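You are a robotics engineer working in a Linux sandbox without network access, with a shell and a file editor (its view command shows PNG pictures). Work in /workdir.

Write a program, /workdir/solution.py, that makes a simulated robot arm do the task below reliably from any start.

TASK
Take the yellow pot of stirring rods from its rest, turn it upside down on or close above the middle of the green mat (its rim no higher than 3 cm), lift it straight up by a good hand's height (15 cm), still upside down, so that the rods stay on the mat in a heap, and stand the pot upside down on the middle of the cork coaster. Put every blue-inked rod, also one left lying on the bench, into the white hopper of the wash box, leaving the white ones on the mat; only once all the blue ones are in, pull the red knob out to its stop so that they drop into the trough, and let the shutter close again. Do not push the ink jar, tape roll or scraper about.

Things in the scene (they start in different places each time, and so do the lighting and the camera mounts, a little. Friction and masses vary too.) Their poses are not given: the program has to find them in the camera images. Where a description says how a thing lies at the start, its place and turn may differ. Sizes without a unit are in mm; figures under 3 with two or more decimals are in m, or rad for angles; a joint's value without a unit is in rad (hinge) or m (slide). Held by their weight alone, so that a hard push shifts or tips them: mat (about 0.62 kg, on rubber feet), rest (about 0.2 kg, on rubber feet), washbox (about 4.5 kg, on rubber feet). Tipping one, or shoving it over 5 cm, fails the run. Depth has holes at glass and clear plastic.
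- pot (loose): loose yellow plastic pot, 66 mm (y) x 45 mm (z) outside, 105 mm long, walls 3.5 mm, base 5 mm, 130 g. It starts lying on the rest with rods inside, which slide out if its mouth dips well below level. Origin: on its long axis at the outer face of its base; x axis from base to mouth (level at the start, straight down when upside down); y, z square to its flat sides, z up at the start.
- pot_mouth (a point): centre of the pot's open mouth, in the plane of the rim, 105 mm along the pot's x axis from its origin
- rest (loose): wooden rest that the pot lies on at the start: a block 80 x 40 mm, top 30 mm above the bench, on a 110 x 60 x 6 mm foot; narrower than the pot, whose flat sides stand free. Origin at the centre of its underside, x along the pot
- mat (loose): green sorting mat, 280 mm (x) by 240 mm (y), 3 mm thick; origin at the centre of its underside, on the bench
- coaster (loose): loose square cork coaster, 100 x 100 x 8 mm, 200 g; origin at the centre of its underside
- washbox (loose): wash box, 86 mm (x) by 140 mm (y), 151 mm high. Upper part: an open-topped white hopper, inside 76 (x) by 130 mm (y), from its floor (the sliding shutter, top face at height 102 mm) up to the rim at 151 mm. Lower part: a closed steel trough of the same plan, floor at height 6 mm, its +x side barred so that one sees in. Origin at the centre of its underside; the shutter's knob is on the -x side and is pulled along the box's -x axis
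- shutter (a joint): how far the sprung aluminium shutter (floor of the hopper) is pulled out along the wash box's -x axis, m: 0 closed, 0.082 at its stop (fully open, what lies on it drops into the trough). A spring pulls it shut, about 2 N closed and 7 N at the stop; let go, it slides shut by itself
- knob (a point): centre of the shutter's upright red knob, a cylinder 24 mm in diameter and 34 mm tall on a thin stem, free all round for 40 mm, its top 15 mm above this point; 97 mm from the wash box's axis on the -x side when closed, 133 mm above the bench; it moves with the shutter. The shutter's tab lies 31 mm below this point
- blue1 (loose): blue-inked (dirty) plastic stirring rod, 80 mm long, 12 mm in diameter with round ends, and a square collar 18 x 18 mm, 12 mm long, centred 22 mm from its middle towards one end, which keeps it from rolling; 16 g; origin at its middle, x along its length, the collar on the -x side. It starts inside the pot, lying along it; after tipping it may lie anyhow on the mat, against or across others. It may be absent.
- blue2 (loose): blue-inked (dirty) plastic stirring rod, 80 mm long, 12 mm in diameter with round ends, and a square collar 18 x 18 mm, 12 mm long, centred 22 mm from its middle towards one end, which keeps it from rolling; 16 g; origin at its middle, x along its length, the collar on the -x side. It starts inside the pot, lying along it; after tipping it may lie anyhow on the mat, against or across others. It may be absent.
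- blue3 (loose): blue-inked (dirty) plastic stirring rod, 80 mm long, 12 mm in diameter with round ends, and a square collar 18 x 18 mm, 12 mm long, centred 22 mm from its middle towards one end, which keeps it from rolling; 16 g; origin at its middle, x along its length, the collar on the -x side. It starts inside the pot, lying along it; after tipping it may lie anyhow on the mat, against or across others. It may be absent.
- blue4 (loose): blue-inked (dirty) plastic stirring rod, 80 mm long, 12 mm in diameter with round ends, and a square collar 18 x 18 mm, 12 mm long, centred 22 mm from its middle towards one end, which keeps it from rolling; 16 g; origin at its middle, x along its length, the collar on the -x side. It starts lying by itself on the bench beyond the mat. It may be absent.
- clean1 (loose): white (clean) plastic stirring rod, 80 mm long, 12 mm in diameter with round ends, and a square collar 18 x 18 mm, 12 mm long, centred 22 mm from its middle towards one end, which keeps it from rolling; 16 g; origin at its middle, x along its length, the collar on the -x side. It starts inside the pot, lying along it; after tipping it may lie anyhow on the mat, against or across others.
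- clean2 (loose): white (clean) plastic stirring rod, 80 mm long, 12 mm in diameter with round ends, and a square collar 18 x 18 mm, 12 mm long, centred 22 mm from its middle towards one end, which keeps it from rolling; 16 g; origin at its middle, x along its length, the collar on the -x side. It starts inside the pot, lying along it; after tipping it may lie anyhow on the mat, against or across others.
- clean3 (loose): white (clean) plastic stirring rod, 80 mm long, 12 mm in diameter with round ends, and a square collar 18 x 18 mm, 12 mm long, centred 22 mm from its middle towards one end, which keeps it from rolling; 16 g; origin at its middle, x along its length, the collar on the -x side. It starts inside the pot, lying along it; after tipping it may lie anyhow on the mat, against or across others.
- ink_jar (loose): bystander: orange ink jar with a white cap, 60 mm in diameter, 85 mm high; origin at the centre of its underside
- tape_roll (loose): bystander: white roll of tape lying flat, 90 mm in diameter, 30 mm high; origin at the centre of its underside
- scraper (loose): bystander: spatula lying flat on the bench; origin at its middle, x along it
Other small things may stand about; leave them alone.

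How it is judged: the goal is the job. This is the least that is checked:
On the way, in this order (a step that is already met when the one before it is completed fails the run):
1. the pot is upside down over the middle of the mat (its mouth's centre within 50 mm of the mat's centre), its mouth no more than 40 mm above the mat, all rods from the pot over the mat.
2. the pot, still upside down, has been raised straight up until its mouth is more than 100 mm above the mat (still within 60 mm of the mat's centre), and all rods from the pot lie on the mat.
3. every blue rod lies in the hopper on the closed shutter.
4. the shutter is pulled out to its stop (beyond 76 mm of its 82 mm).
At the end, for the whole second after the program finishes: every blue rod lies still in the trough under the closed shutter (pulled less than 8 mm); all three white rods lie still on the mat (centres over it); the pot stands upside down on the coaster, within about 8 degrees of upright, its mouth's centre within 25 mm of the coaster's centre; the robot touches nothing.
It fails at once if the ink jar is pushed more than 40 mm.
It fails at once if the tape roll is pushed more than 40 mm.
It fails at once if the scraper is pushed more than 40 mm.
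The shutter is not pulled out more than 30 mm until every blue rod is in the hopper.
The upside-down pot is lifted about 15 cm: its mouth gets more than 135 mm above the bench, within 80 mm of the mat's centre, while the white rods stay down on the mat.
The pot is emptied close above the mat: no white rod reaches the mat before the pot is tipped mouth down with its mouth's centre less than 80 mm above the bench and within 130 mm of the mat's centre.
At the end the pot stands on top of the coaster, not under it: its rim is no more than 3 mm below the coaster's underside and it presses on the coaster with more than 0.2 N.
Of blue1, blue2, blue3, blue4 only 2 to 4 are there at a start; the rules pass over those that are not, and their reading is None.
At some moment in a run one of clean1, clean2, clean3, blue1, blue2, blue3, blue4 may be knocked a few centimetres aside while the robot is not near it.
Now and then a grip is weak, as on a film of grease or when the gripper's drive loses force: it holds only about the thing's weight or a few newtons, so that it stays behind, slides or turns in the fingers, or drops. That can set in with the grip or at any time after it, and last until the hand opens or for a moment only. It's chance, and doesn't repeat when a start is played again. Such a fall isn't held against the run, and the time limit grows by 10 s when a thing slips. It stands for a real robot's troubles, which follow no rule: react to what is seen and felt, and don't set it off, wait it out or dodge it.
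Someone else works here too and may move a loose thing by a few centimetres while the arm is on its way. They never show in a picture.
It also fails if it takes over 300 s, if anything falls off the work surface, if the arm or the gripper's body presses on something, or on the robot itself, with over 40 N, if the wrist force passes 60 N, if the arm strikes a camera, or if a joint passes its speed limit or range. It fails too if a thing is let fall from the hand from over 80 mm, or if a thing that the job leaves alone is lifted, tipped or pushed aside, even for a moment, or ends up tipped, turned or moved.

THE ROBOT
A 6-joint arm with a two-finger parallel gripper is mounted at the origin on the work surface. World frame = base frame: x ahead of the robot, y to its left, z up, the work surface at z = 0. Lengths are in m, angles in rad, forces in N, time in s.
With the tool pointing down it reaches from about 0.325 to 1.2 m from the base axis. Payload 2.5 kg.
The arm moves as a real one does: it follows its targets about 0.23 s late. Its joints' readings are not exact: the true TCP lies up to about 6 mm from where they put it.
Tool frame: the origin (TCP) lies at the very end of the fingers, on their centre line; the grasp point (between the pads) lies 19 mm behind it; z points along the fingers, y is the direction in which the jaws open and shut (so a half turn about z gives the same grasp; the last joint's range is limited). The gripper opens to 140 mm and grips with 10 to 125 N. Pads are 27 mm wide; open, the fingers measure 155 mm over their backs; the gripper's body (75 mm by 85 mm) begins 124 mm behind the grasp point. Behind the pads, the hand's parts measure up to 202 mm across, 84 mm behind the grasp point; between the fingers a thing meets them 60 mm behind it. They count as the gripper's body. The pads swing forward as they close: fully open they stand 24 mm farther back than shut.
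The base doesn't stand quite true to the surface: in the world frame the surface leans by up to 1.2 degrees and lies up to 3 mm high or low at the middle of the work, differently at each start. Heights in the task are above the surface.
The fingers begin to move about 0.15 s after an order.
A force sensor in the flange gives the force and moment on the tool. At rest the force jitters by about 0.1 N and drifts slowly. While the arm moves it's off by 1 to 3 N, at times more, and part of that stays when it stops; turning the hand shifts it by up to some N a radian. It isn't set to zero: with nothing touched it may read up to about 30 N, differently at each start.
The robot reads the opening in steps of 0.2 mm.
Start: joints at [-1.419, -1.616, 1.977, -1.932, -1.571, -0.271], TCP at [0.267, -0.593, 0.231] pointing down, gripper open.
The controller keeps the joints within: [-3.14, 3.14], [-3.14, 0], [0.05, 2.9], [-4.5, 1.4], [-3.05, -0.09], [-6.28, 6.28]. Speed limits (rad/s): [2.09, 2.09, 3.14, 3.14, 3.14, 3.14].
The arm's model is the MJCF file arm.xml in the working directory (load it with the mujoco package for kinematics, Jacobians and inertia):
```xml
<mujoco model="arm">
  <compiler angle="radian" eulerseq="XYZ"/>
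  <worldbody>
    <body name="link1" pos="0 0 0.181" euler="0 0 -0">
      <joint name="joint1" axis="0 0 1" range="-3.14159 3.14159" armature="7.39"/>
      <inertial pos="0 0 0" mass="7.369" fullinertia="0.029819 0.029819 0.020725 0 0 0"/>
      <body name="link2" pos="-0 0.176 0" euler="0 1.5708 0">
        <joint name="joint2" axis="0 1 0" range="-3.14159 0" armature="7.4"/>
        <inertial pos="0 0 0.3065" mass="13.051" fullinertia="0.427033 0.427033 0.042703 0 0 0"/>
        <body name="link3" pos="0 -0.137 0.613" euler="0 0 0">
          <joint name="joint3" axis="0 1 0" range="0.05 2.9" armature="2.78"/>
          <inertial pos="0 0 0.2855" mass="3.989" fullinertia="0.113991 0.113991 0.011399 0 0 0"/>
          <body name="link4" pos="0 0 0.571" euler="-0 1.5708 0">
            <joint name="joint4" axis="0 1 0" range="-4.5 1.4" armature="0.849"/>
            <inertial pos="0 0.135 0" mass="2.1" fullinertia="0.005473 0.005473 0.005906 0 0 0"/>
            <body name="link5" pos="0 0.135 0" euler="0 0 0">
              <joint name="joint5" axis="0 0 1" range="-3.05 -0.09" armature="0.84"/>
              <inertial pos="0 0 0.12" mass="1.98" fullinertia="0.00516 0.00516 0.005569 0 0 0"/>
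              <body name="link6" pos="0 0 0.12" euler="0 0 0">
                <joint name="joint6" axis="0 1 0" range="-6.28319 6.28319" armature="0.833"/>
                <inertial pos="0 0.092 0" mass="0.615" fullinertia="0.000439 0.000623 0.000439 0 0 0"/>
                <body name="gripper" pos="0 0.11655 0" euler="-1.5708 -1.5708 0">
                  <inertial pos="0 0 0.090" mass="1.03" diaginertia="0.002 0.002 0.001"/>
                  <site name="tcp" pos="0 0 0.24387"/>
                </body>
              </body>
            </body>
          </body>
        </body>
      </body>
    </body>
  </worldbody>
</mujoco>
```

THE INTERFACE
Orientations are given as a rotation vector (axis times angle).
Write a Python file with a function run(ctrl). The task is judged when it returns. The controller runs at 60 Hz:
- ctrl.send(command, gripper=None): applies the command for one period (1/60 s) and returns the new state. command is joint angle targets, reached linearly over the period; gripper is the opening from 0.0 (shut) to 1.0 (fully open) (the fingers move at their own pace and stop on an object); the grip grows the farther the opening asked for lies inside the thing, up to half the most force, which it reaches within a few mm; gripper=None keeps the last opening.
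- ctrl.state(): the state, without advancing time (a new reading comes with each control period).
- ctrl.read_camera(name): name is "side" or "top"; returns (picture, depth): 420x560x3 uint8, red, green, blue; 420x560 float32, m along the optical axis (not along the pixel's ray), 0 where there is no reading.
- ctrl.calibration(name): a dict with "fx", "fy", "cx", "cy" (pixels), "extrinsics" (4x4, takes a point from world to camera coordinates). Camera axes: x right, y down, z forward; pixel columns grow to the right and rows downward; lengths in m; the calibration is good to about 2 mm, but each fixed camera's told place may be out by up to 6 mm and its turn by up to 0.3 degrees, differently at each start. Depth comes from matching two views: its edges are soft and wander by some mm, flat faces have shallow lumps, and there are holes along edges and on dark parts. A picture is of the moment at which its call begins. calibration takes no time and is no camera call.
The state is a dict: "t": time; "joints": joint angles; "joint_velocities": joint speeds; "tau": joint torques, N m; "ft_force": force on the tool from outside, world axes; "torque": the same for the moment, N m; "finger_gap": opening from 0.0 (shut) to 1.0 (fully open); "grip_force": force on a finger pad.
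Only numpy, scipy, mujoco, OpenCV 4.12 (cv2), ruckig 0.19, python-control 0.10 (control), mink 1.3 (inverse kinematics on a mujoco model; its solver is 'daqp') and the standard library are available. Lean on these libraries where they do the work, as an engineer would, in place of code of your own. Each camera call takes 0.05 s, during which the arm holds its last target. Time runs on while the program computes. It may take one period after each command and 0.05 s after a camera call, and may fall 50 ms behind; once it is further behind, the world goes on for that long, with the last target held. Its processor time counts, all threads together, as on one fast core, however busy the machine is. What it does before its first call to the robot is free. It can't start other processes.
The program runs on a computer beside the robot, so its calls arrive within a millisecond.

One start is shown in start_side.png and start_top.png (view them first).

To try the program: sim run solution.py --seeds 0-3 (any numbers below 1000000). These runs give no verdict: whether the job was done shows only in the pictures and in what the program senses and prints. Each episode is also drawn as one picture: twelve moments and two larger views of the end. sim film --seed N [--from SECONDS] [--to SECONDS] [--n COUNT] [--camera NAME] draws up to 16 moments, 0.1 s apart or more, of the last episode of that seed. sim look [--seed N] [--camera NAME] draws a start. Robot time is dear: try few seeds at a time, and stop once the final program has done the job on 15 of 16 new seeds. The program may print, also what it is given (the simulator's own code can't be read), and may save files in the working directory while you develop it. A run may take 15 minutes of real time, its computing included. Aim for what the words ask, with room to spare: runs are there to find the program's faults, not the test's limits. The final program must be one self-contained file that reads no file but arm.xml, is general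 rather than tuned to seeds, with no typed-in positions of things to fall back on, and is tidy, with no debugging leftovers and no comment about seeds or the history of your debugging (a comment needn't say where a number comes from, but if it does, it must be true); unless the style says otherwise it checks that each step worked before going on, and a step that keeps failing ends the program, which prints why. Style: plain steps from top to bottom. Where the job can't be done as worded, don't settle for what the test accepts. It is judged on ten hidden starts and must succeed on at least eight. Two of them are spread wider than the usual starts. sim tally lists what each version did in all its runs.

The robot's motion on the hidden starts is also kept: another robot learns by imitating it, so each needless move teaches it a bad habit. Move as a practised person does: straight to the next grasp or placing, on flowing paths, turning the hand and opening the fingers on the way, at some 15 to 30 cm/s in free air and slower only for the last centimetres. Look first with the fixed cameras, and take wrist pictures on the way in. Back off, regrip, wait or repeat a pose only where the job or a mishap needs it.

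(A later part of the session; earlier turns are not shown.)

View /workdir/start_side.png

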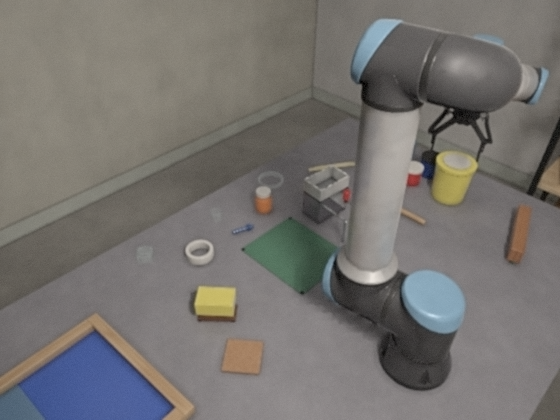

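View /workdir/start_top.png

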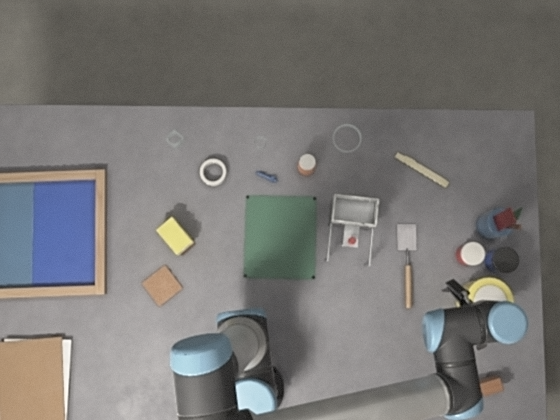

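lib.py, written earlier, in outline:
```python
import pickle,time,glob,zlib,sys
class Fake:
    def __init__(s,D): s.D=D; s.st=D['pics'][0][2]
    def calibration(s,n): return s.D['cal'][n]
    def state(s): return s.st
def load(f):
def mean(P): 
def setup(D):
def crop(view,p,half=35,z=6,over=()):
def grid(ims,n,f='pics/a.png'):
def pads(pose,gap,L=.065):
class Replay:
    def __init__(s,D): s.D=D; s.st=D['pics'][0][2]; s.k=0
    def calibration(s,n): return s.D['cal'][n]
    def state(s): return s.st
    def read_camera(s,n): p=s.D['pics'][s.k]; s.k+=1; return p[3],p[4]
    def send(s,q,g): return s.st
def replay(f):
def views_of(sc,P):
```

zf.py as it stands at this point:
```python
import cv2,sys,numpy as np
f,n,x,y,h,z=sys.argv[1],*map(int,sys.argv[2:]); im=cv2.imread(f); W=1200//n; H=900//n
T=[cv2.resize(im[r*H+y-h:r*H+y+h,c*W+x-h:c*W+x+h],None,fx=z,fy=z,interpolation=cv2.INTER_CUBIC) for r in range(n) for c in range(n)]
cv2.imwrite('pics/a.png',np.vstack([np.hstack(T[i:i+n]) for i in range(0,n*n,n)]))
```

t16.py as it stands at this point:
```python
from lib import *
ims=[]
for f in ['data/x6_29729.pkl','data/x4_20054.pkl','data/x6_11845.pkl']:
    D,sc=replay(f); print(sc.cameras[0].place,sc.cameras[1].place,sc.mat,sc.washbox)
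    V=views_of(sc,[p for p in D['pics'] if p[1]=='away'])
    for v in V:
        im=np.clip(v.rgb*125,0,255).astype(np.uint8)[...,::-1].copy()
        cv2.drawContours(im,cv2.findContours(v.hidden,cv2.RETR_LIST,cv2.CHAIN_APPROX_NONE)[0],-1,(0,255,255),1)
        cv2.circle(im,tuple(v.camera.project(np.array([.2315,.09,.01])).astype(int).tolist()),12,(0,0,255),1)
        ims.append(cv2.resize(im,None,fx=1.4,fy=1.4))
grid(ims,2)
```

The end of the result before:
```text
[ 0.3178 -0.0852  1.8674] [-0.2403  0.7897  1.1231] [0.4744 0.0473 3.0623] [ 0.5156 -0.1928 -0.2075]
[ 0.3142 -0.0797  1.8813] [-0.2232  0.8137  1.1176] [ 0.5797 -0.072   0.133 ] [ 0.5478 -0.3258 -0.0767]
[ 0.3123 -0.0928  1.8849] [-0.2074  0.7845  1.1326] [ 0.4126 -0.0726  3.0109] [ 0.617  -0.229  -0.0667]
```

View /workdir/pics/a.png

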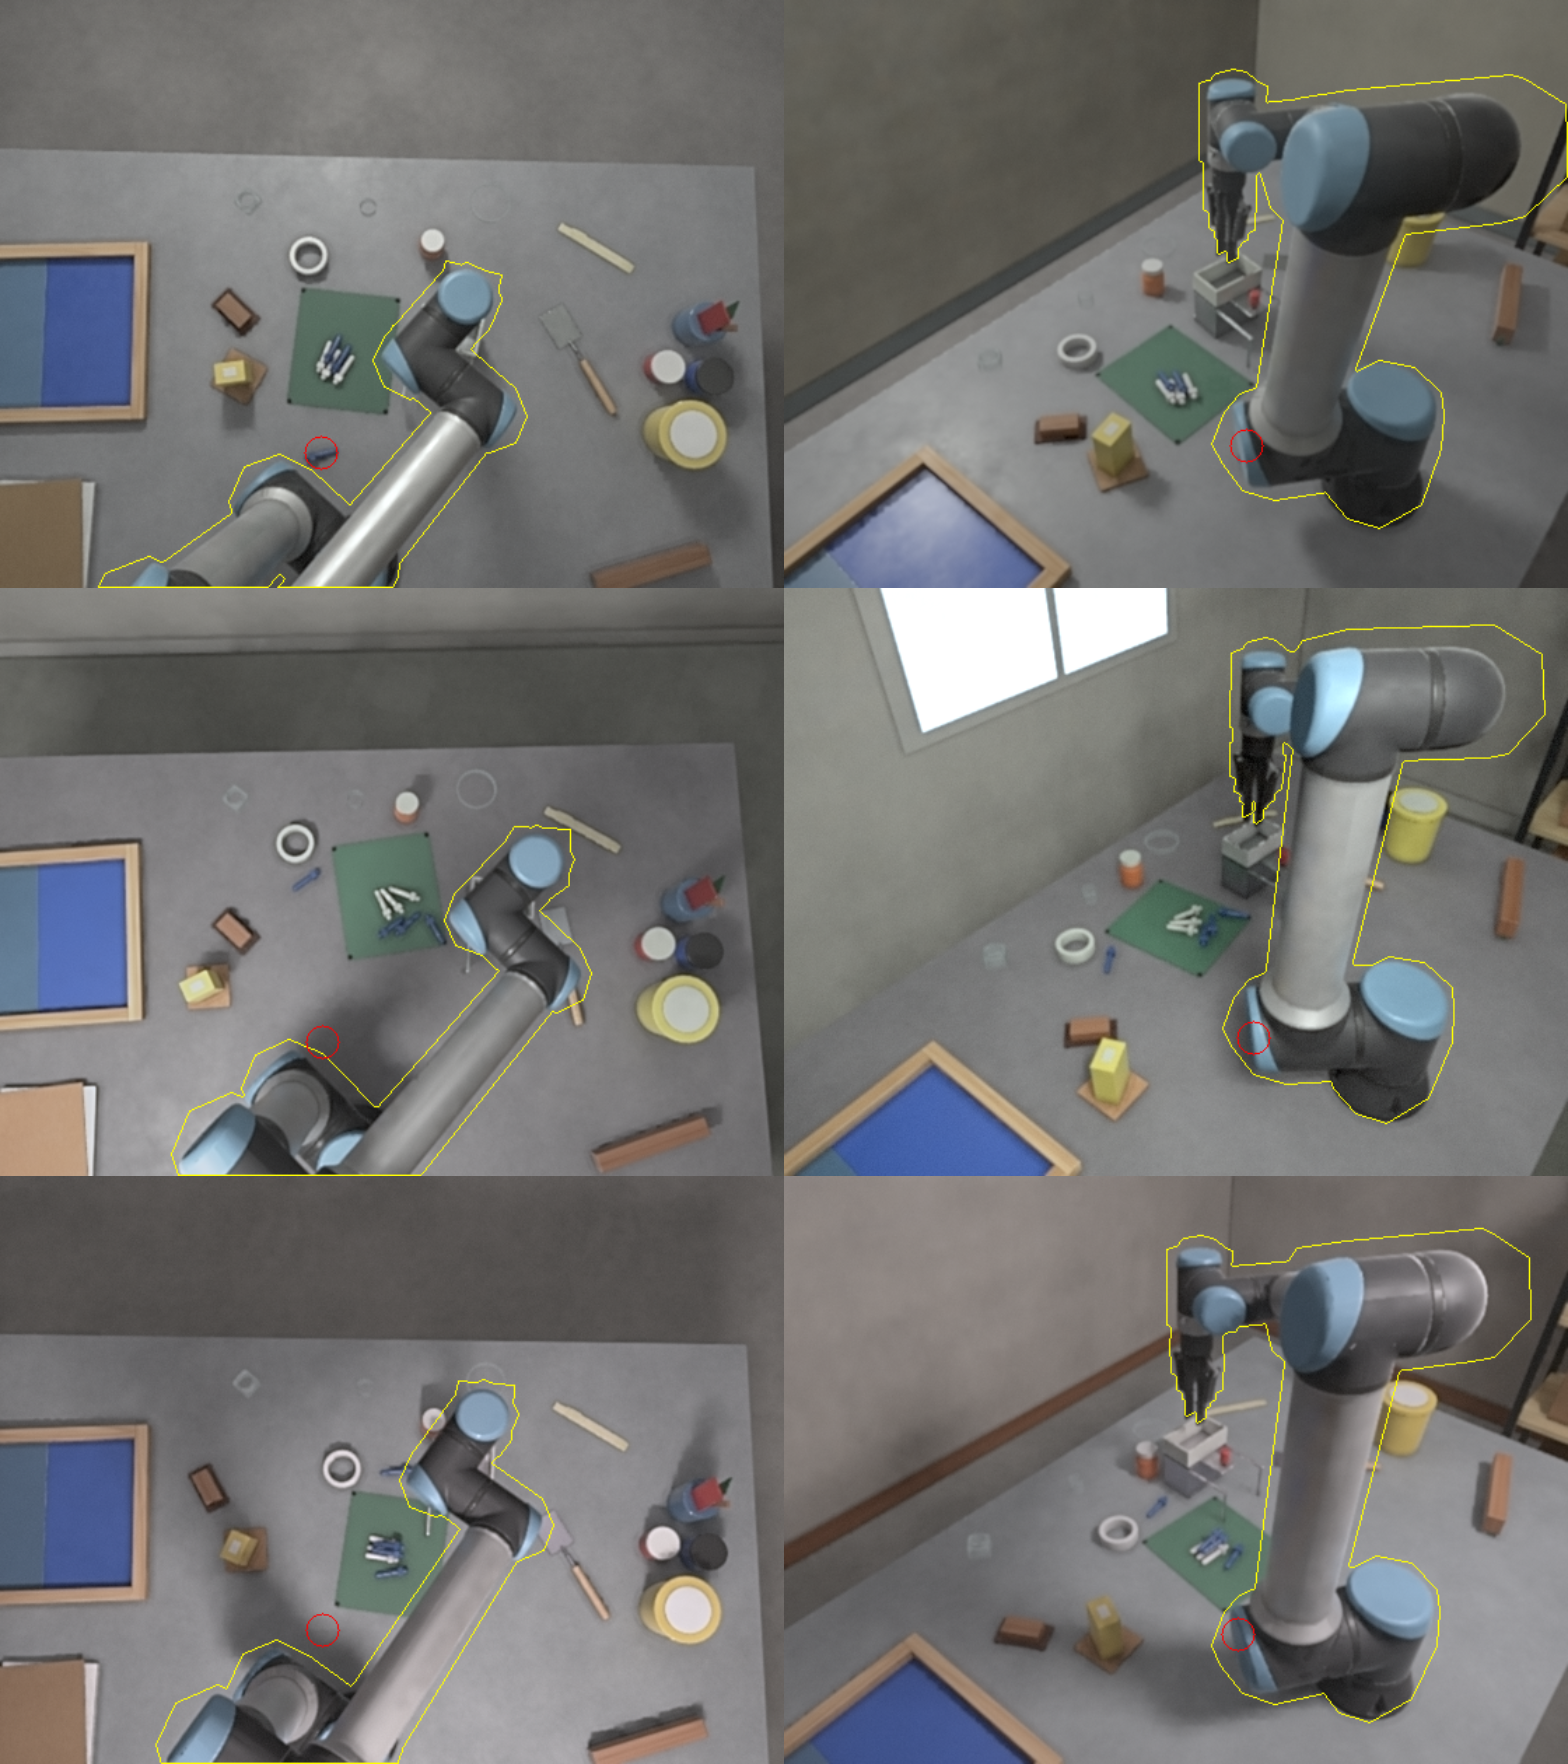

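```bash
cd /workdir; for s in 7 8 9 10 11 12 13 14 15 16 17 18 19 20 21 22; do sim look --seed $s --camera top | tail -1; done; ls pics | head -50
```

```text
picture: /workdir/pics/look_3.png
picture: /workdir/pics/look_4.png
picture: /workdir/pics/look_5.png
picture: /workdir/pics/look_6.png
picture: /workdir/pics/look_7.png
picture: /workdir/pics/look_8.png
picture: /workdir/pics/look_9.png
picture: /workdir/pics/look_10.png
picture: /workdir/pics/look_11.png
picture: /workdir/pics/look_12.png
picture: /workdir/pics/look_13.png
picture: /workdir/pics/look_14.png
picture: /workdir/pics/look_15.png
picture: /workdir/pics/look_16.png
picture: /workdir/pics/look_17.png
picture: /workdir/pics/look_18.png
S0.png
S1.png
T0.png
T1.png
a.png
b.png
film_11_0.png
film_11_1.png
film_11_2.png
film_15_0.png
film_15_1.png
film_15_2.png
film_15_3.png
film_18_1.png
film_18_3.png
film_18_6.png
film_21_1.png
film_21_3.png
film_21_6.png
film_25_0.png
film_25_1.png
film_25_2.png
film_25_3.png
film_28_0.png
film_28_2.png
film_28_3.png
film_34_0.png
film_34_2.png
film_34_4.png
film_34_5.png
film_34_6.png
film_34_7.png
look_1.png
look_10.png
look_11.png
look_12.png
look_13.png
look_14.png
look_15.png
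look_16.png
look_17.png
look_18.png
look_3.png
look_4.png
look_5.png
look_6.png
look_7.png
look_8.png
look_9.png
part_0_1.png
```

```bash
cd /workdir; python - <<'E'
import cv2,numpy as np
ims=[cv2.imread(f'pics/look_{i}.png') for i in range(3,19)]; print(ims[0].shape)
h,w=ims[0].shape[:2]; k=w/560
ims=[cv2.resize(i[int(100*k):int(400*k),int(110*k):int(460*k)],(490,420)) for i in ims]
for s,i in enumerate(ims): cv2.putText(i,str(s+7),(5,25),0,.8,(0,255,255),2)
cv2.imwrite('pics/a.png',np.vstack([np.hstack(ims[i:i+4]) for i in range(0,16,4)]))
E
```

View /workdir/pics/a.png

```text
(420, 560, 3)
```

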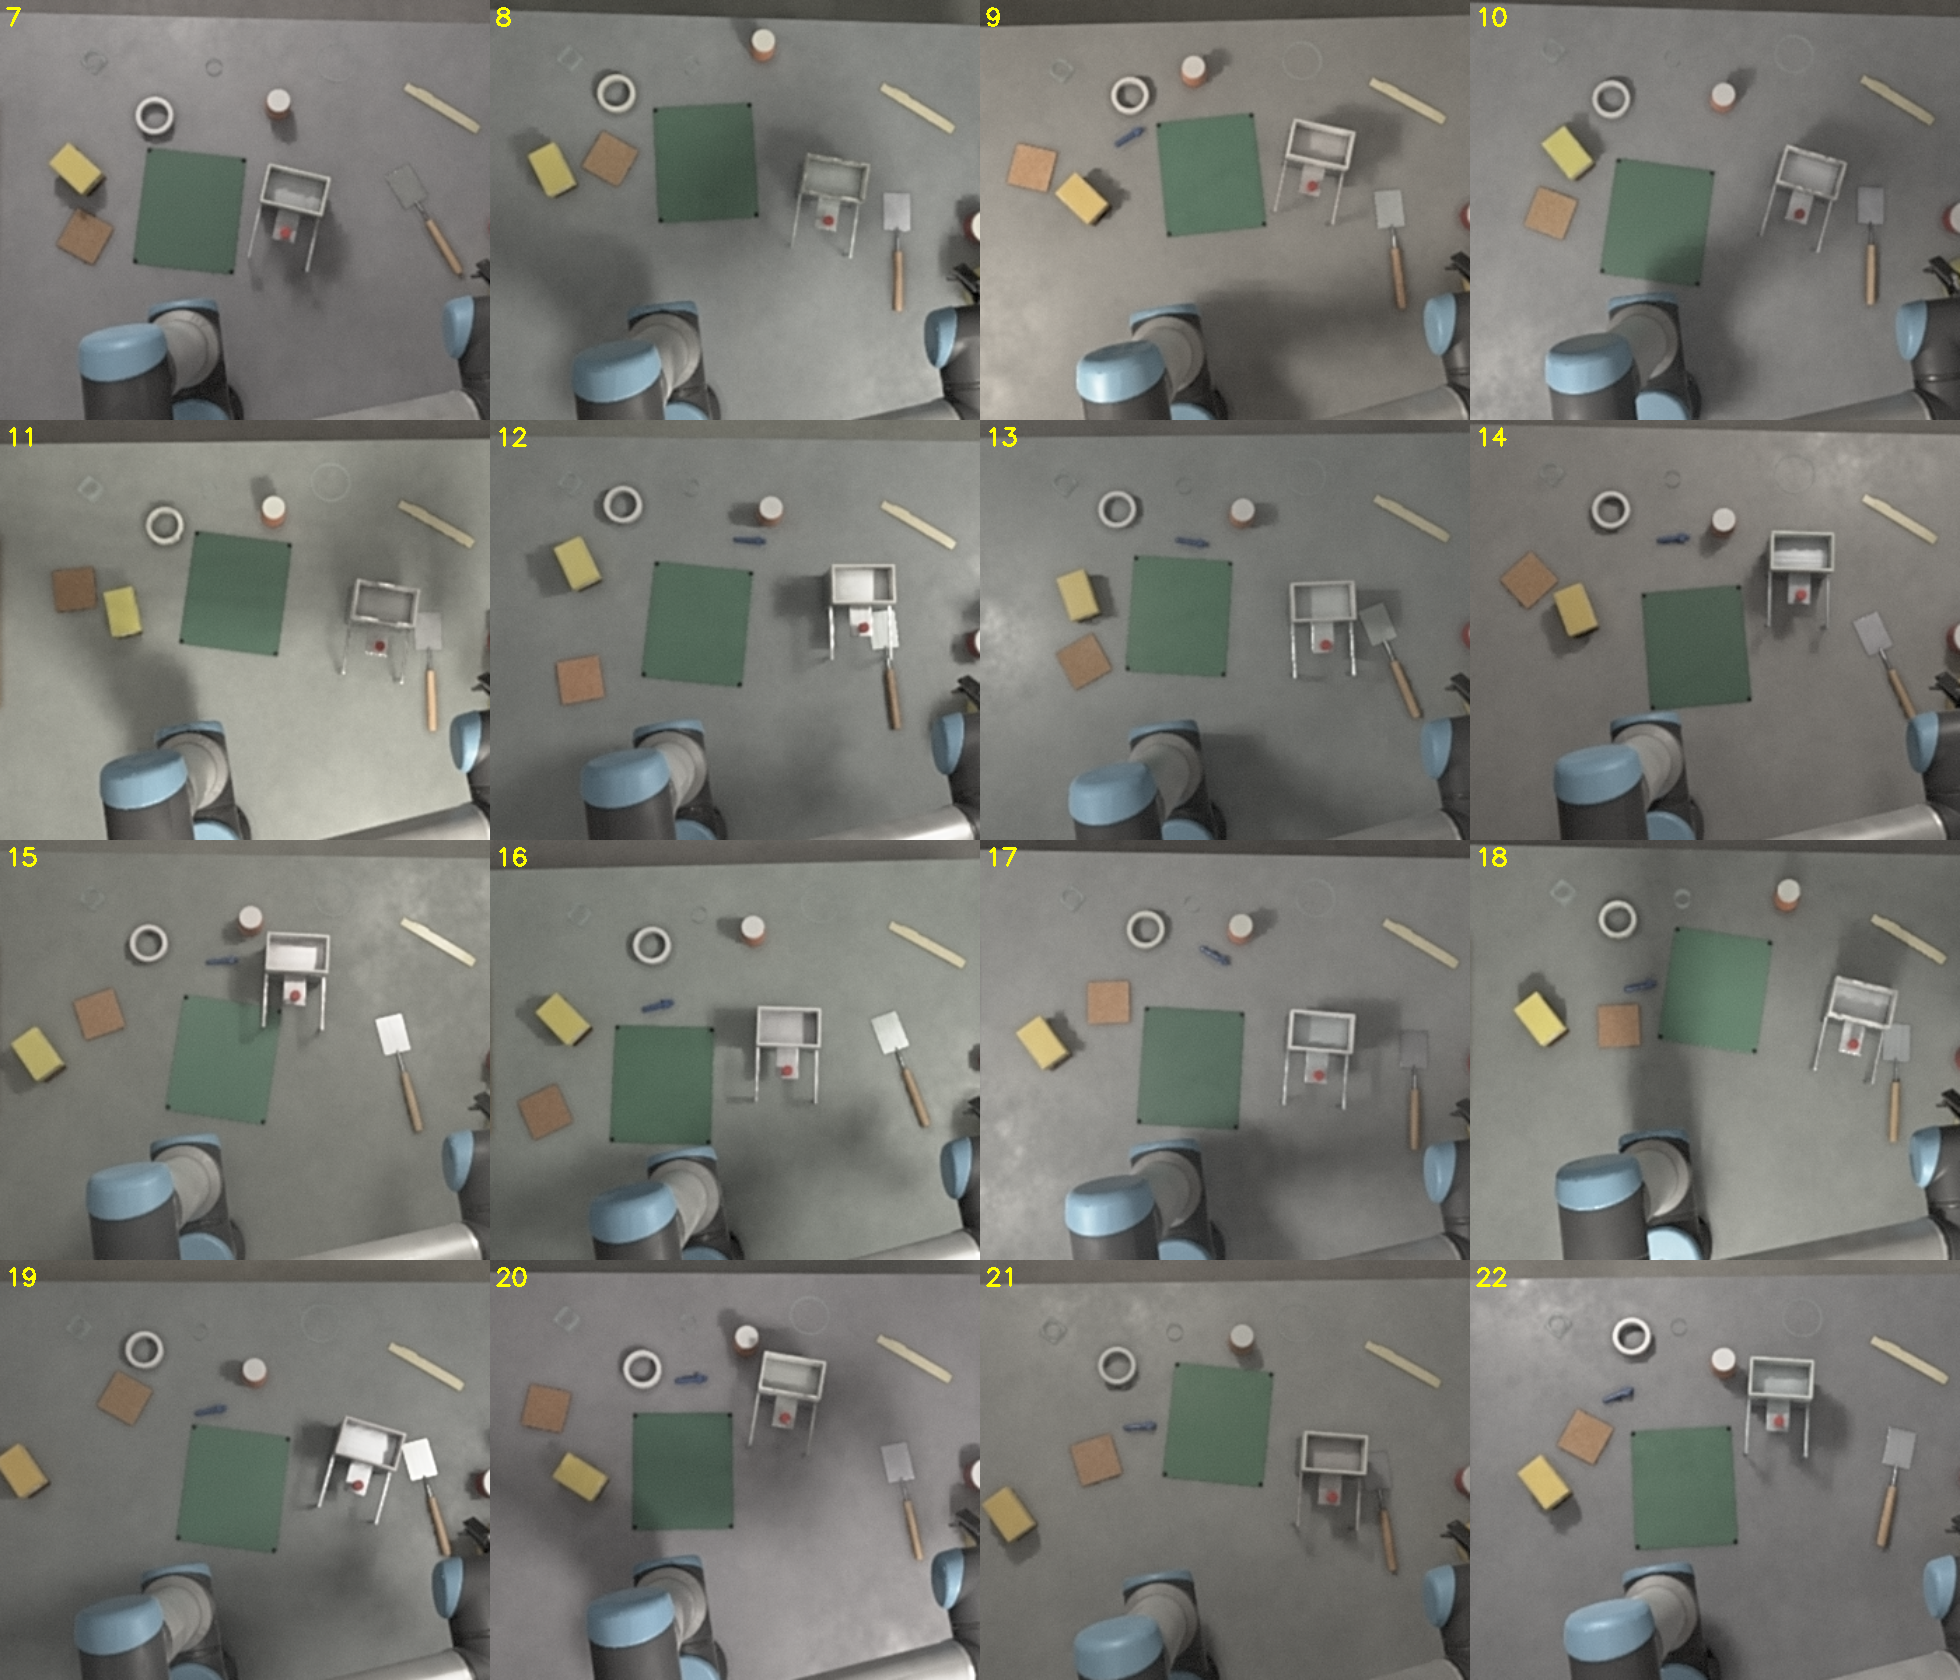

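```bash
cd /workdir; cat > t16.py <<'E'
from lib import *
D,sc=replay('data/x6_29729.pkl')
ims=[]
for p in D['pics']:
    im=p[3][100:400,130:400,::-1].copy(); cv2.putText(im,'%.1f'%p[2]['t'],(5,20),0,.6,(0,255,255),2); ims.append(cv2.resize(im,None,fx=1.2,fy=1.2))
print(len(ims)); grid(ims[2:22],5)
L=D['log']; F=np.array([s['ft_force'] for s,_,_ in L]); T=np.array([s['t'] for s,_,_ in L])
for t in np.arange(8,13,.1): i=np.searchsorted(T,t); print(round(t,1),F[i]-F[0],L[i][0]['grip_force'])
E
python t16.py
```

View /workdir/pics/a.png

```text
30
8.0 [-1.572   0.8119 -1.5885] 19.75002408027649
8.1 [-1.5387  1.5142 -2.8528] 19.750303030014038
8.2 [-0.3336  0.9012 -2.7752] 19.750674962997437
8.3 [-0.6433  0.5616 -2.8168] 19.75073665380478
8.4 [-0.4395  1.2191 -2.4674] 19.75083589553833
8.5 [-0.8234  1.5608 -2.9888] 19.747686088085175
8.6 [-1.2777  2.0897 -2.7623] 19.73948836326599
8.7 [-1.2255  2.2675 -3.5536] 19.734216034412384
8.8 [-2.0958  2.0838 -2.0506] 19.733093976974487
8.9 [-1.2674  1.4567 -1.5319] 19.72930759191513
9.0 [-2.1664  2.7603  5.3449] 20.37039577960968
9.1 [-0.3971  1.8586 -0.884 ] 20.02741277217865
9.2 [-0.8901  2.1793  1.9279] 20.169421434402466
9.3 [-1.0355  0.9747  4.6596] 20.232226252555847
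9.4 [ 0.6861 -0.7807  0.6013] 19.959813058376312
9.5 [ 1.96   -3.7492  0.3078] 20.017355382442474
9.6 [ 1.6898 -0.592  -0.6912] 20.015210509300232
9.7 [ 1.4047 -1.8477 -1.5863] 20.023129284381866
9.8 [ 0.8135 -1.3176 -1.775 ] 20.01688688993454
9.9 [ 1.3406 -1.1776 -1.3175] 20.01420557498932
10.0 [ 0.9765 -0.2509 -0.7638] 20.012470185756683
10.1 [ 0.8338 -0.3974 -0.7009] 20.013710260391235
10.2 [ 0.6502 -0.6249 -1.1211] 20.009977519512177
10.3 [ 0.9549 -0.2351 -1.7905] 19.982632398605347
10.4 [-0.1557 -1.2915 -2.0876] 19.963010251522064
10.5 [ 0.8169 -0.7963 -2.3029] 19.957653880119324
10.6 [ 0.695  -0.9854 -2.2165] 19.960560500621796
10.7 [-0.5906 -0.2845 -2.2644] 19.96087074279785
10.8 [-0.5866 -0.3829 -2.2214] 19.958805441856384
10.9 [ 0.9536 -0.1511 -1.6903] 19.951718151569366
11.0 [ 2.3112  0.9429 -2.7973] 19.95645582675934
11.1 [ 0.5644 -0.208  -3.1413] 19.963004887104034
11.2 [-0.3765 -0.3799 -1.1824] 19.96145188808441
11.3 [ 0.1892 -0.6922 -1.9259] 19.961410760879517
11.4 [ 0.7637 -0.6297 -2.8184] 19.96139109134674
11.5 [ 1.4193 -0.4643 -2.1615] 19.9617800116539
11.6 [ 1.1061 -1.6247 -0.7518] 19.962855577468872
11.7 [ 0.4454 -1.1874 -0.9424] 19.962976276874542
11.8 [-0.1678 -3.039  -2.0123] 19.962863624095917
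11.9 [-0.3166 -0.7153 -1.0729] 19.9625962972641
12.0 [-0.1522 -2.2099 -2.0721] 19.962482750415802
12.1 [ 1.2654 -0.9633 -2.4415] 19.96068388223648
12.2 [ 1.4094 -0.3574 -1.7268] 19.960569441318512
12.3 [ 0.6525 -0.4625 -1.4406] 19.9607652425766
12.4 [ 0.0624  0.3883 -1.1189] 19.962162673473358
12.5 [-1.7304  0.4482 -0.3577] 19.96271163225174
12.6 [ 1.3624  0.3026 -3.0695] 19.962286055088043
12.7 [-1.628   2.0709 -0.4957] 19.961940944194794
12.8 [-0.4415  2.2235 -1.1985] 19.96217429637909
12.9 [-2.0851  3.8146 -0.3764] 19.963060319423676
```

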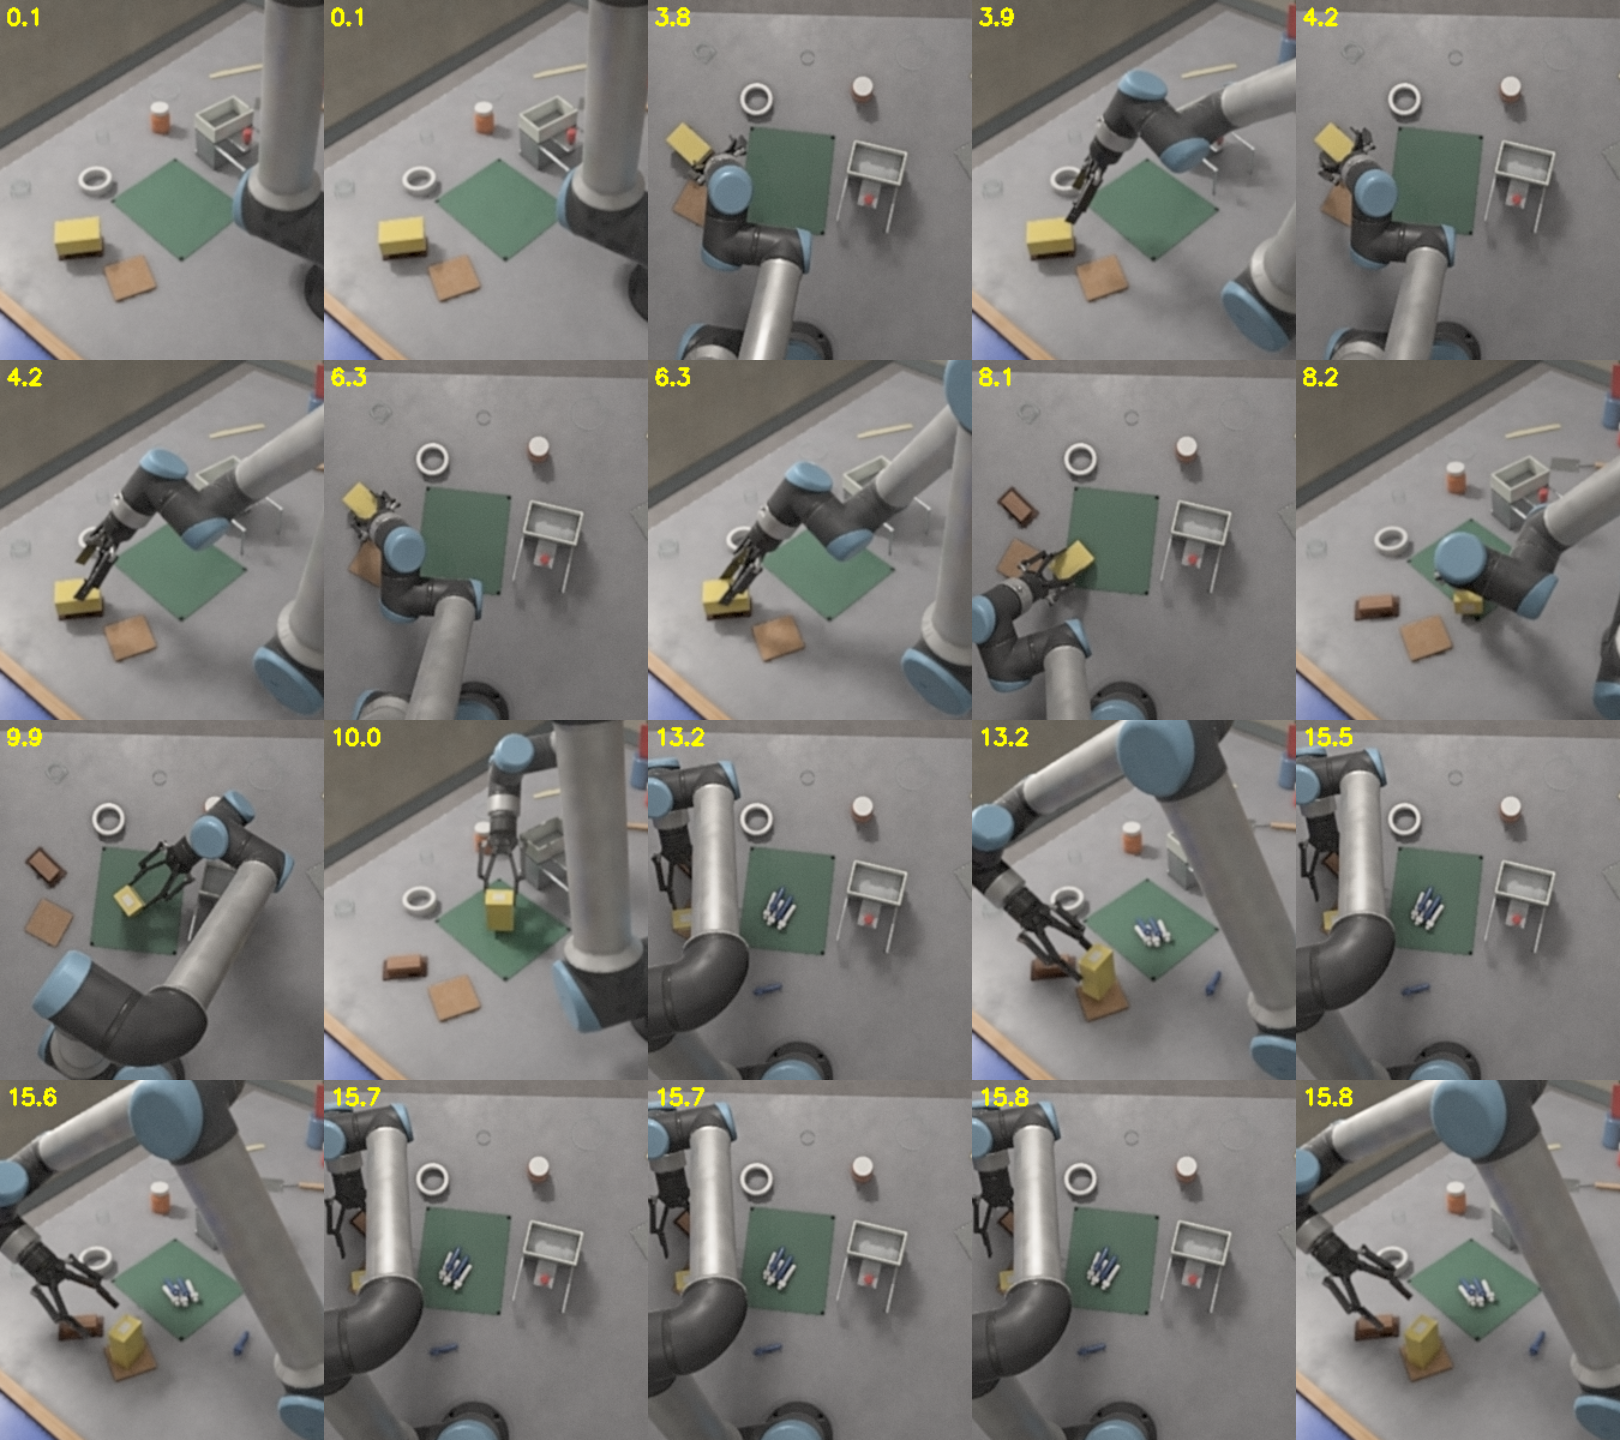

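```bash
cd /workdir; sim film --seed 7 --from 8.8 --to 9.9 --n 12; sim film --help 2>&1 | head -20; cat tip5.py; ls -la tip*.py
```

```text
picture: /workdir/pics/part_5_7.png
usage: sim film [-h] [--seed SEED] [--from START] [--to STOP] [--n N]
                [--camera CAMERA]

options:
  -h, --help       show this help message and exit
  --seed SEED
  --from START
  --to STOP
  --n N
  --camera CAMERA
import numpy as np, mujoco, sys
from multiprocessing import Pool
from tip import build,clear,sm
from tip2 import prof
from scipy.signal import lfilter,bilinear
from scipy.interpolate import PchipInterpolator as PI
lag=lambda x:x[0]+lfilter(*bilinear([1],[.0855**2,2*1.04*.0855,1],1000),x-x[0],axis=0)
def episode(a):
    seed,(xs,zs,w,vl),fix=a
    r=np.random.default_rng(seed); n=r.choice([4,5,6],p=[.2,.4,.4]); mp=r.uniform(.2,.5); mm=mp; dz=r.uniform(-.003,.003); x0=r.uniform(-.052,-.046)
    if fix: mp,mm=fix
    m=build(n,mp,mm); m.dof_frictionloss[6]=.4; d=mujoco.MjData(m)
    th=lag(np.r_[np.zeros(100),prof(np.pi/2,w,7.),np.full(500,np.pi/2)]); K=np.linspace(0,np.pi/2,len(xs))
    X=np.c_[PI(K,xs)(th),PI(K,zs)(th)+.0225*np.cos(th)+dz,th]; n1=len(X)
    X=np.r_[X,X[-1]+lag(np.r_[prof(.13,vl,.9),np.full(600,.13)])[:,None]*[0,1,0]]
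    Q=np.c_[np.cos(X[:,2]/2),0*X[:,0],np.sin(X[:,2]/2),0*X[:,0]]; Pp=np.c_[X[:,0],0*X[:,0],X[:,1]]
    d.qpos[:3]=Pp[0]; sl=[0,1,2]+list(3+r.permutation(3))
    for i in range(n):
        j=sl[i]; d.qpos[8+7*i:11+7*i]=d.qpos[:3]+[x0+r.uniform(-.002,.002),(j%3-1)*.0195,-.0098+.0187*(j//3)]
    hist=[];c=np.zeros(6);first=None
    for k in range(len(X)):
        d.mocap_pos[0]=Pp[k]; d.mocap_quat[0]=Q[k]; mujoco.mj_step(m,d)
        if k%10==0 and k<n1+300:
            f=0
            for i in np.nonzero(d.contact.geom1==0)[0]: mujoco.mj_contactForce(m,d,i,c); f+=c[0]
            hist.append(f)
    H=np.convolve(hist,np.ones(6)/6,'same'); first=np.degrees(X[10*np.argmax(H>8),2]) if H.max()>8 else 0
    P=d.qpos[8:].reshape(-1,7); rods=[(p[:3].copy(),d.xmat[4+i].reshape(3,3)[:,0].copy()) for i,p in enumerate(P)]
    left=list(rods); hard=0
    while len(left)>3:
        cl=[clear(i,left) for i in range(3,len(left))]; hard+=max(cl)<.002; left.pop(3+int(np.argmax(cl)))
    return dict(F=H.max(),first=first,tw=np.degrees(abs(d.qpos[7])),rods=rods,far=max(np.linalg.norm(x[0][:2]) for x in rods),hard=hard,x=np.mean([x[0][0] for x in rods]),Q=P.copy(),mp=mp,touch=np.degrees(X[10*np.argmax(np.array(hist)>0),2]),high=max(x[0][2] for x in rods))
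def mk(F=.08,a0=25,a1=82,lip=.0055,end=.0245,b0=60,vl=.12,w=2.1,ahead=.008):
    K=np.linspace(0,90,19)
    return (ahead+F*(sm((K-a0)/(a1-a0))-1), lip+(end-lip)*sm((K-b0)/(90-b0))+.022*(1-sm(K/30)),w,vl)
def report(p,st,name,N=120):
    R=p.map(episode,[(s+5000,st,None) for s in range(N)]); g=lambda k:np.array([r[k] for r in R])
    print(name,'F>8 %.2f F>35 %.2f tw>7 %.2f tw>18 %.2f far>.105 %.2f hard %.2f x %.3f+-%.3f stuck %d'%((g('F')>8).mean(),(g('F')>35).mean(),(g('tw')>7).mean(),(g('tw')>18).mean(),(g('far')>.105).mean(),(g('hard')>0).mean(),g('x').mean(),g('x').std(),(g('high')>.06).sum()),flush=True)
if __name__=='__main__':
  with Pool(4) as p:
    for mp in (.05,.1,.15,.2,.3,.4,.6):
      for mm in (.25,.5,.9):
        R=p.map(episode,[(s,mk(),(mp,mm)) for s in range(8)])
        print(mp,mm,*[(k,[round(r[k]*f) for r in R]) for k,f in (('F',1),('first',1),('tw',1),('x',1000))])
-rw-r--r-- 1 agent agent 5056 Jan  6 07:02 tip.py
-rw-r--r-- 1 agent agent 3531 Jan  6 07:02 tip2.py
-rw-r--r-- 1 agent agent 1399 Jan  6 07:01 tip3.py
-rw-r--r-- 1 agent agent  775 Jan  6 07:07 tip4.py
-rw-r--r-- 1 agent agent 3002 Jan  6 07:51 tip5.py
-rw-r--r-- 1 agent agent  526 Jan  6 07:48 tip6.py
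-rw-r--r-- 1 agent agent  982 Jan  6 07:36 tip7.py
```

View /workdir/pics/part_5_7.png

```bash
cd /workdir; cat tip.py tip6.py tip7.py; sed -n 1,14p tip2.py; nproc
```

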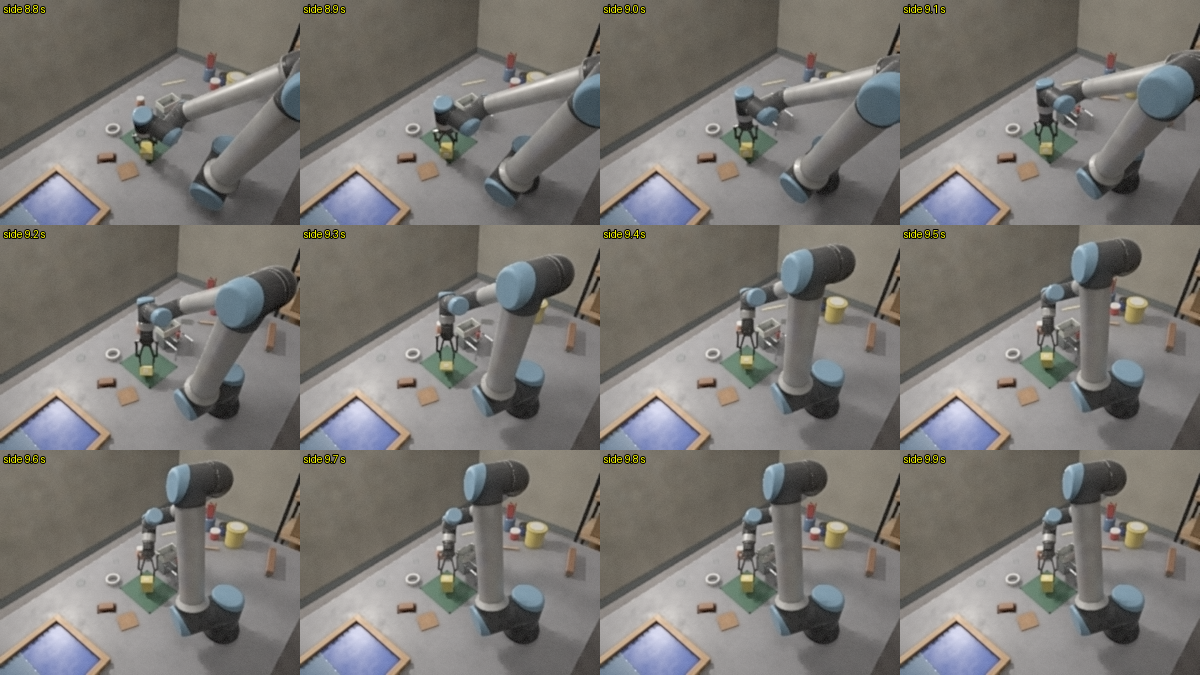

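```text
import numpy as np, mujoco, sys
from multiprocessing import Pool
def build(n,mp,mm):
    rods=''.join(f'<body name="r{i}"><freejoint/><geom type="capsule" size=".006" fromto="-.034 0 0 .034 0 0" mass=".012" friction="{mp}"/><geom type="box" size=".006 .009 .009" pos="-.022 0 0" mass=".004" friction="{mp}"/></body>' for i in range(n))
    W=f'friction="{mp}" mass=".026" type="box"'
    return mujoco.MjModel.from_xml_string(f'''<mujoco><option timestep=".001" cone="elliptic" impratio="5" integrator="implicitfast"/><default><geom solref=".005 1" solimp=".95 .99 .001"/></default><worldbody>
<geom type="plane" size="1 1 1" friction="{mm}"/>
<body name="m" mocap="true"/>
<body name="pot"><freejoint/><inertial pos="-.05 0 0" mass="2" diaginertia=".05 .05 .05"/><body name="p2"><joint axis="0 1 0" pos="-.068 0 0" frictionloss=".45" solimpfriction=".999 .9999 .001" solreffriction=".003 1" armature="1e-4"/><geom {W} size=".0025 .033 .0225" pos="-.1025 0 0"/><geom {W} size=".0525 .033 .00175" pos="-.0525 0 .02075"/><geom {W} size=".0525 .033 .00175" pos="-.0525 0 -.02075"/><geom {W} size=".0525 .00175 .0225" pos="-.0525 .03125 0"/><geom {W} size=".0525 .00175 .0225" pos="-.0525 -.03125 0"/></body></body>
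{rods}</worldbody><equality><weld body1="m" body2="pot" solref=".005 1"/></equality></mujoco>''')
def sm(s): s=np.clip(s,0,1); return s*s*(3-2*s)
def episode(a):
    seed,(lip,end,fwd,T,a0,a1,vl)=a
    r=np.random.default_rng(seed); n=r.integers(5,7); mp=r.uniform(.2,.55); mm=r.uniform(.4,1.)
    m=build(n,mp,mm); d=mujoco.MjData(m)
    def pose(t):
        th=(np.pi/2)*sm((t-.3)/T)
        u=sm((np.degrees(th)-a0)/(a1-a0))
        z=lip+(end-lip)*sm(th/(np.pi/2))+.0225*np.cos(th)
        z+=np.clip((t-.3-T-.5)*vl,0,.15)
        return np.array([fwd*(u-1),z,th])
    x=pose(0); v=np.zeros(3)
    def setm(x): d.mocap_pos[0]=[x[0],0,x[1]]; d.mocap_quat[0]=[np.cos(x[2]/2),0,np.sin(x[2]/2),0]
    setm(x); d.qpos[:3]=d.mocap_pos[0]; d.qpos[3:7]=d.mocap_quat[0]
    R=np.zeros(9); mujoco.mju_quat2Mat(R,d.qpos[3:7]); R=R.reshape(3,3)
    mode=seed%3
    for i in range(n):
        d.qpos[7+7*i:10+7*i]=d.qpos[:3]+R@[-.057+r.uniform(-.002,.004),(i%3-1)*.0195,-.0098+.0187*(i//3)]
        fl=[i%2,r.integers(2),(i//3)][mode]
        q=np.zeros(4); mujoco.mju_mulQuat(q,d.qpos[3:7],np.array([0.,0,0,1] if fl else [1.,0,0,0])); d.qpos[10+7*i:14+7*i]=q
    F=0; first=None; inside=0
    for k in range(int((.3+T+.5+.15/vl+.8)/.001)):
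        t=k*.001; v+=.001*((pose(t)-x)/.0855**2-2*1.04*v/.0855); x=x+.001*v; setm(x); mujoco.mj_step(m,d)
        if k%10==0:
            f=0
            for i in range(d.ncon):
                if d.contact.geom1[i]==0:
                    c=np.zeros(6); mujoco.mj_contactForce(m,d,i,c); f+=c[0]
                    if first is None: first=np.degrees(x[2])
            F=max(F,f) 
            if k%10==0: F2=f
        if k==int((.3+T+.45)/.001): inside=np.mean([d.qpos[9+7*i]>.03 for i in range(n)]); 
        if k==0: hist=[]
        if k%10==0: hist.append(f)
    F=np.convolve(hist,np.ones(6)/6).max()
    P=d.qpos[7:].reshape(-1,7); rods=[(p[:3].copy(),d.xmat[3+i].reshape(3,3)[:,0].copy()) for i,p in enumerate(P)]
    return F,first,inside,rods
def pts(rod):
    s=np.linspace(-.034,.034,18); return rod[0]+s[:,None]*rod[1], np.where(abs(s+.022)<.008,.0095,.006)
def clear(i,rods):
    best=-1; c,u=rods[i]; e=u[:2]/np.linalg.norm(u[:2]); nrm=np.array([-e[1],e[0]])
    O=[pts(r) for j,r in enumerate(rods) if j!=i]; P=np.vstack([o[0] for o in O]); Rr=np.concatenate([o[1] for o in O])
    for s in np.arange(-.03,.045,.005):
        g=c+s*u; q=P[:,:2]-g[:2]; hw=(.0095 if s<-.002 else .006)+.0075
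        dd=np.hypot(np.maximum(abs(q@e)-.0135,0),np.maximum(abs(q@nrm)-hw,0))-Rr
        dd[P[:,2]+Rr<g[2]-.003]=.02
        best=max(best,dd.min())
    return best
if __name__=='__main__':
  import matplotlib; matplotlib.use('Agg'); import matplotlib.pyplot as plt
  S=eval(sys.argv[1]); N=36; fig,ax=plt.subplots(len(S),10,figsize=(18,1.8*len(S)),squeeze=False)
  with Pool(4) as p:
    for k,st in enumerate(S):
        R=p.map(episode,[(s,st) for s in range(N)])
        F=np.array([r[0] for r in R]); cl=np.array([clear(i,r[3]) for r in R for i in range(len(r[3]))])
        far=np.array([max(np.linalg.norm(x[0][:2]) for x in r[3]) for r in R])
        print(st,'F med %.1f n>8: %d max %.0f'%(np.median(F),(F>8).sum(),F.max()),'first %.0f'%min(r[1] for r in R),'upright %.2f'%np.mean([r[2] for r in R]),'clear>3: %.2f >0: %.2f'%((cl>.003).mean(),(cl>0).mean()),'far med %.3f max %.3f n>.115 %d'%(np.median(far),far.max(),(far>.115).sum()),flush=True)
        for a,r in zip(ax[k],R):
            for j,(c,u) in enumerate(sorted(r[3],key=lambda x:x[0][2])):
                a.plot(*np.array([c-.034*u,c+.034*u])[:,:2].T,lw=5.5,solid_capstyle='round',color=f'C{j}');a.plot(*np.array([c-.028*u,c-.016*u])[:,:2].T,lw=8.5,solid_capstyle='butt',color=f'C{j}')
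            a.set_xlim(-.13,.13);a.set_ylim(-.13,.13);a.set_xticks([]);a.set_yticks([])
  plt.tight_layout(pad=.1);plt.savefig('pics/a.png',dpi=90)
from tip5 import *
def mk(F=.07,a0=36,a1=86,lip=.009,end=.025,b0=40,b1=76,vl=.12,w=1.75,ahead=-.014):
    K=np.linspace(0,90,19)
    return (ahead+F*(sm((K-a0)/(a1-a0))-1), lip+(end-lip)*sm((K-b0)/(b1-b0))+.018*(1-sm(K/25)),w,vl)
if __name__=='__main__':
  with Pool(4) as p:
    for kw in [{},dict(F=.055),dict(F=.085),dict(a0=45,a1=90),dict(a0=45,a1=90,F=.055),dict(a0=30,a1=80),dict(lip=.012,end=.028),dict(lip=.006,end=.022),dict(vl=.05),dict(vl=.28),dict(w=2.1),dict(w=1.4),dict(w=1.)]:
        report(p,mk(**kw),kw,200)
from tip5 import *
def st(v): return (np.r_[v[:5],v[5]],np.r_[.027,v[6:10],v[10]],v[11]*20,.12)
lo=np.r_[[-.13]*5,-.025,[.005]*4,.015,.04]; hi=np.r_[[.06]*5,.02,[.045]*4,.026,.105]
def cost(r): return r['F']/30+min(r['tw'],25)/10+np.clip((r['far']-.085)/.02,0,2.5)+.6*min(r['hard'],2)+3*(r['high']>.06)
if __name__=='__main__':
  with Pool(4) as p:
   for mu in ([-.09,-.09,-.08,-.045,-.02,-.015,.012,.007,.01,.022,.026,.105],[.0,0.,0.,-.015,-.025,-.025,.025,.025,.03,.035,.026,.06]):
    mu=np.array(mu); sd=np.r_[[.016]*5,.008,[.006]*4,.003,.012]; r=np.random.default_rng(0)
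    for g in range(10):
        E=r.normal(size=(14,12)); V=np.clip(mu+sd*np.r_[E,-E],lo,hi)
        R=p.map(episode,[(g*100+s,st(v),None) for v in V for s in range(24)])
        C=np.array([cost(x) for x in R]).reshape(28,24).mean(1); b=np.argsort(C)[:7]
        mu=V[b].mean(0); sd=.7*sd+.3*V[b].std(0); print(g,C[b].mean().round(2),C.mean().round(2),mu.round(3),flush=True)
    report(p,st(mu),'',200)
import numpy as np, mujoco, sys
from multiprocessing import Pool
from scipy.interpolate import PchipInterpolator as PI
from tip import build,clear
import ruckig
def prof(L,v,a):
    p=ruckig.InputParameter(1);p.current_position=[0];p.target_position=[L];p.max_velocity=[v];p.max_acceleration=[a];p.max_jerk=[6.1*a]
    T=ruckig.Trajectory(1);ruckig.Ruckig(1).calculate(p,T);return np.array([T.at_time(t)[0][0] for t in np.arange(0,T.duration,.001)]+[L])
from scipy.signal import lfilter,bilinear
def episode(a):
    seed,(xs,zs,w,acc,vl,full)=a
    r=np.random.default_rng(seed); n=r.integers(5,7); mp=r.uniform(.2,.55); mm=r.uniform(.4,1.); dz=r.uniform(-.002,.002)
    m=build(n,mp,mm); d=mujoco.MjData(m)
    th=np.r_[np.zeros(100),prof(np.pi/2,w,acc),np.full(450,np.pi/2)]; K=np.linspace(0,np.pi/2,len(xs))
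4
```

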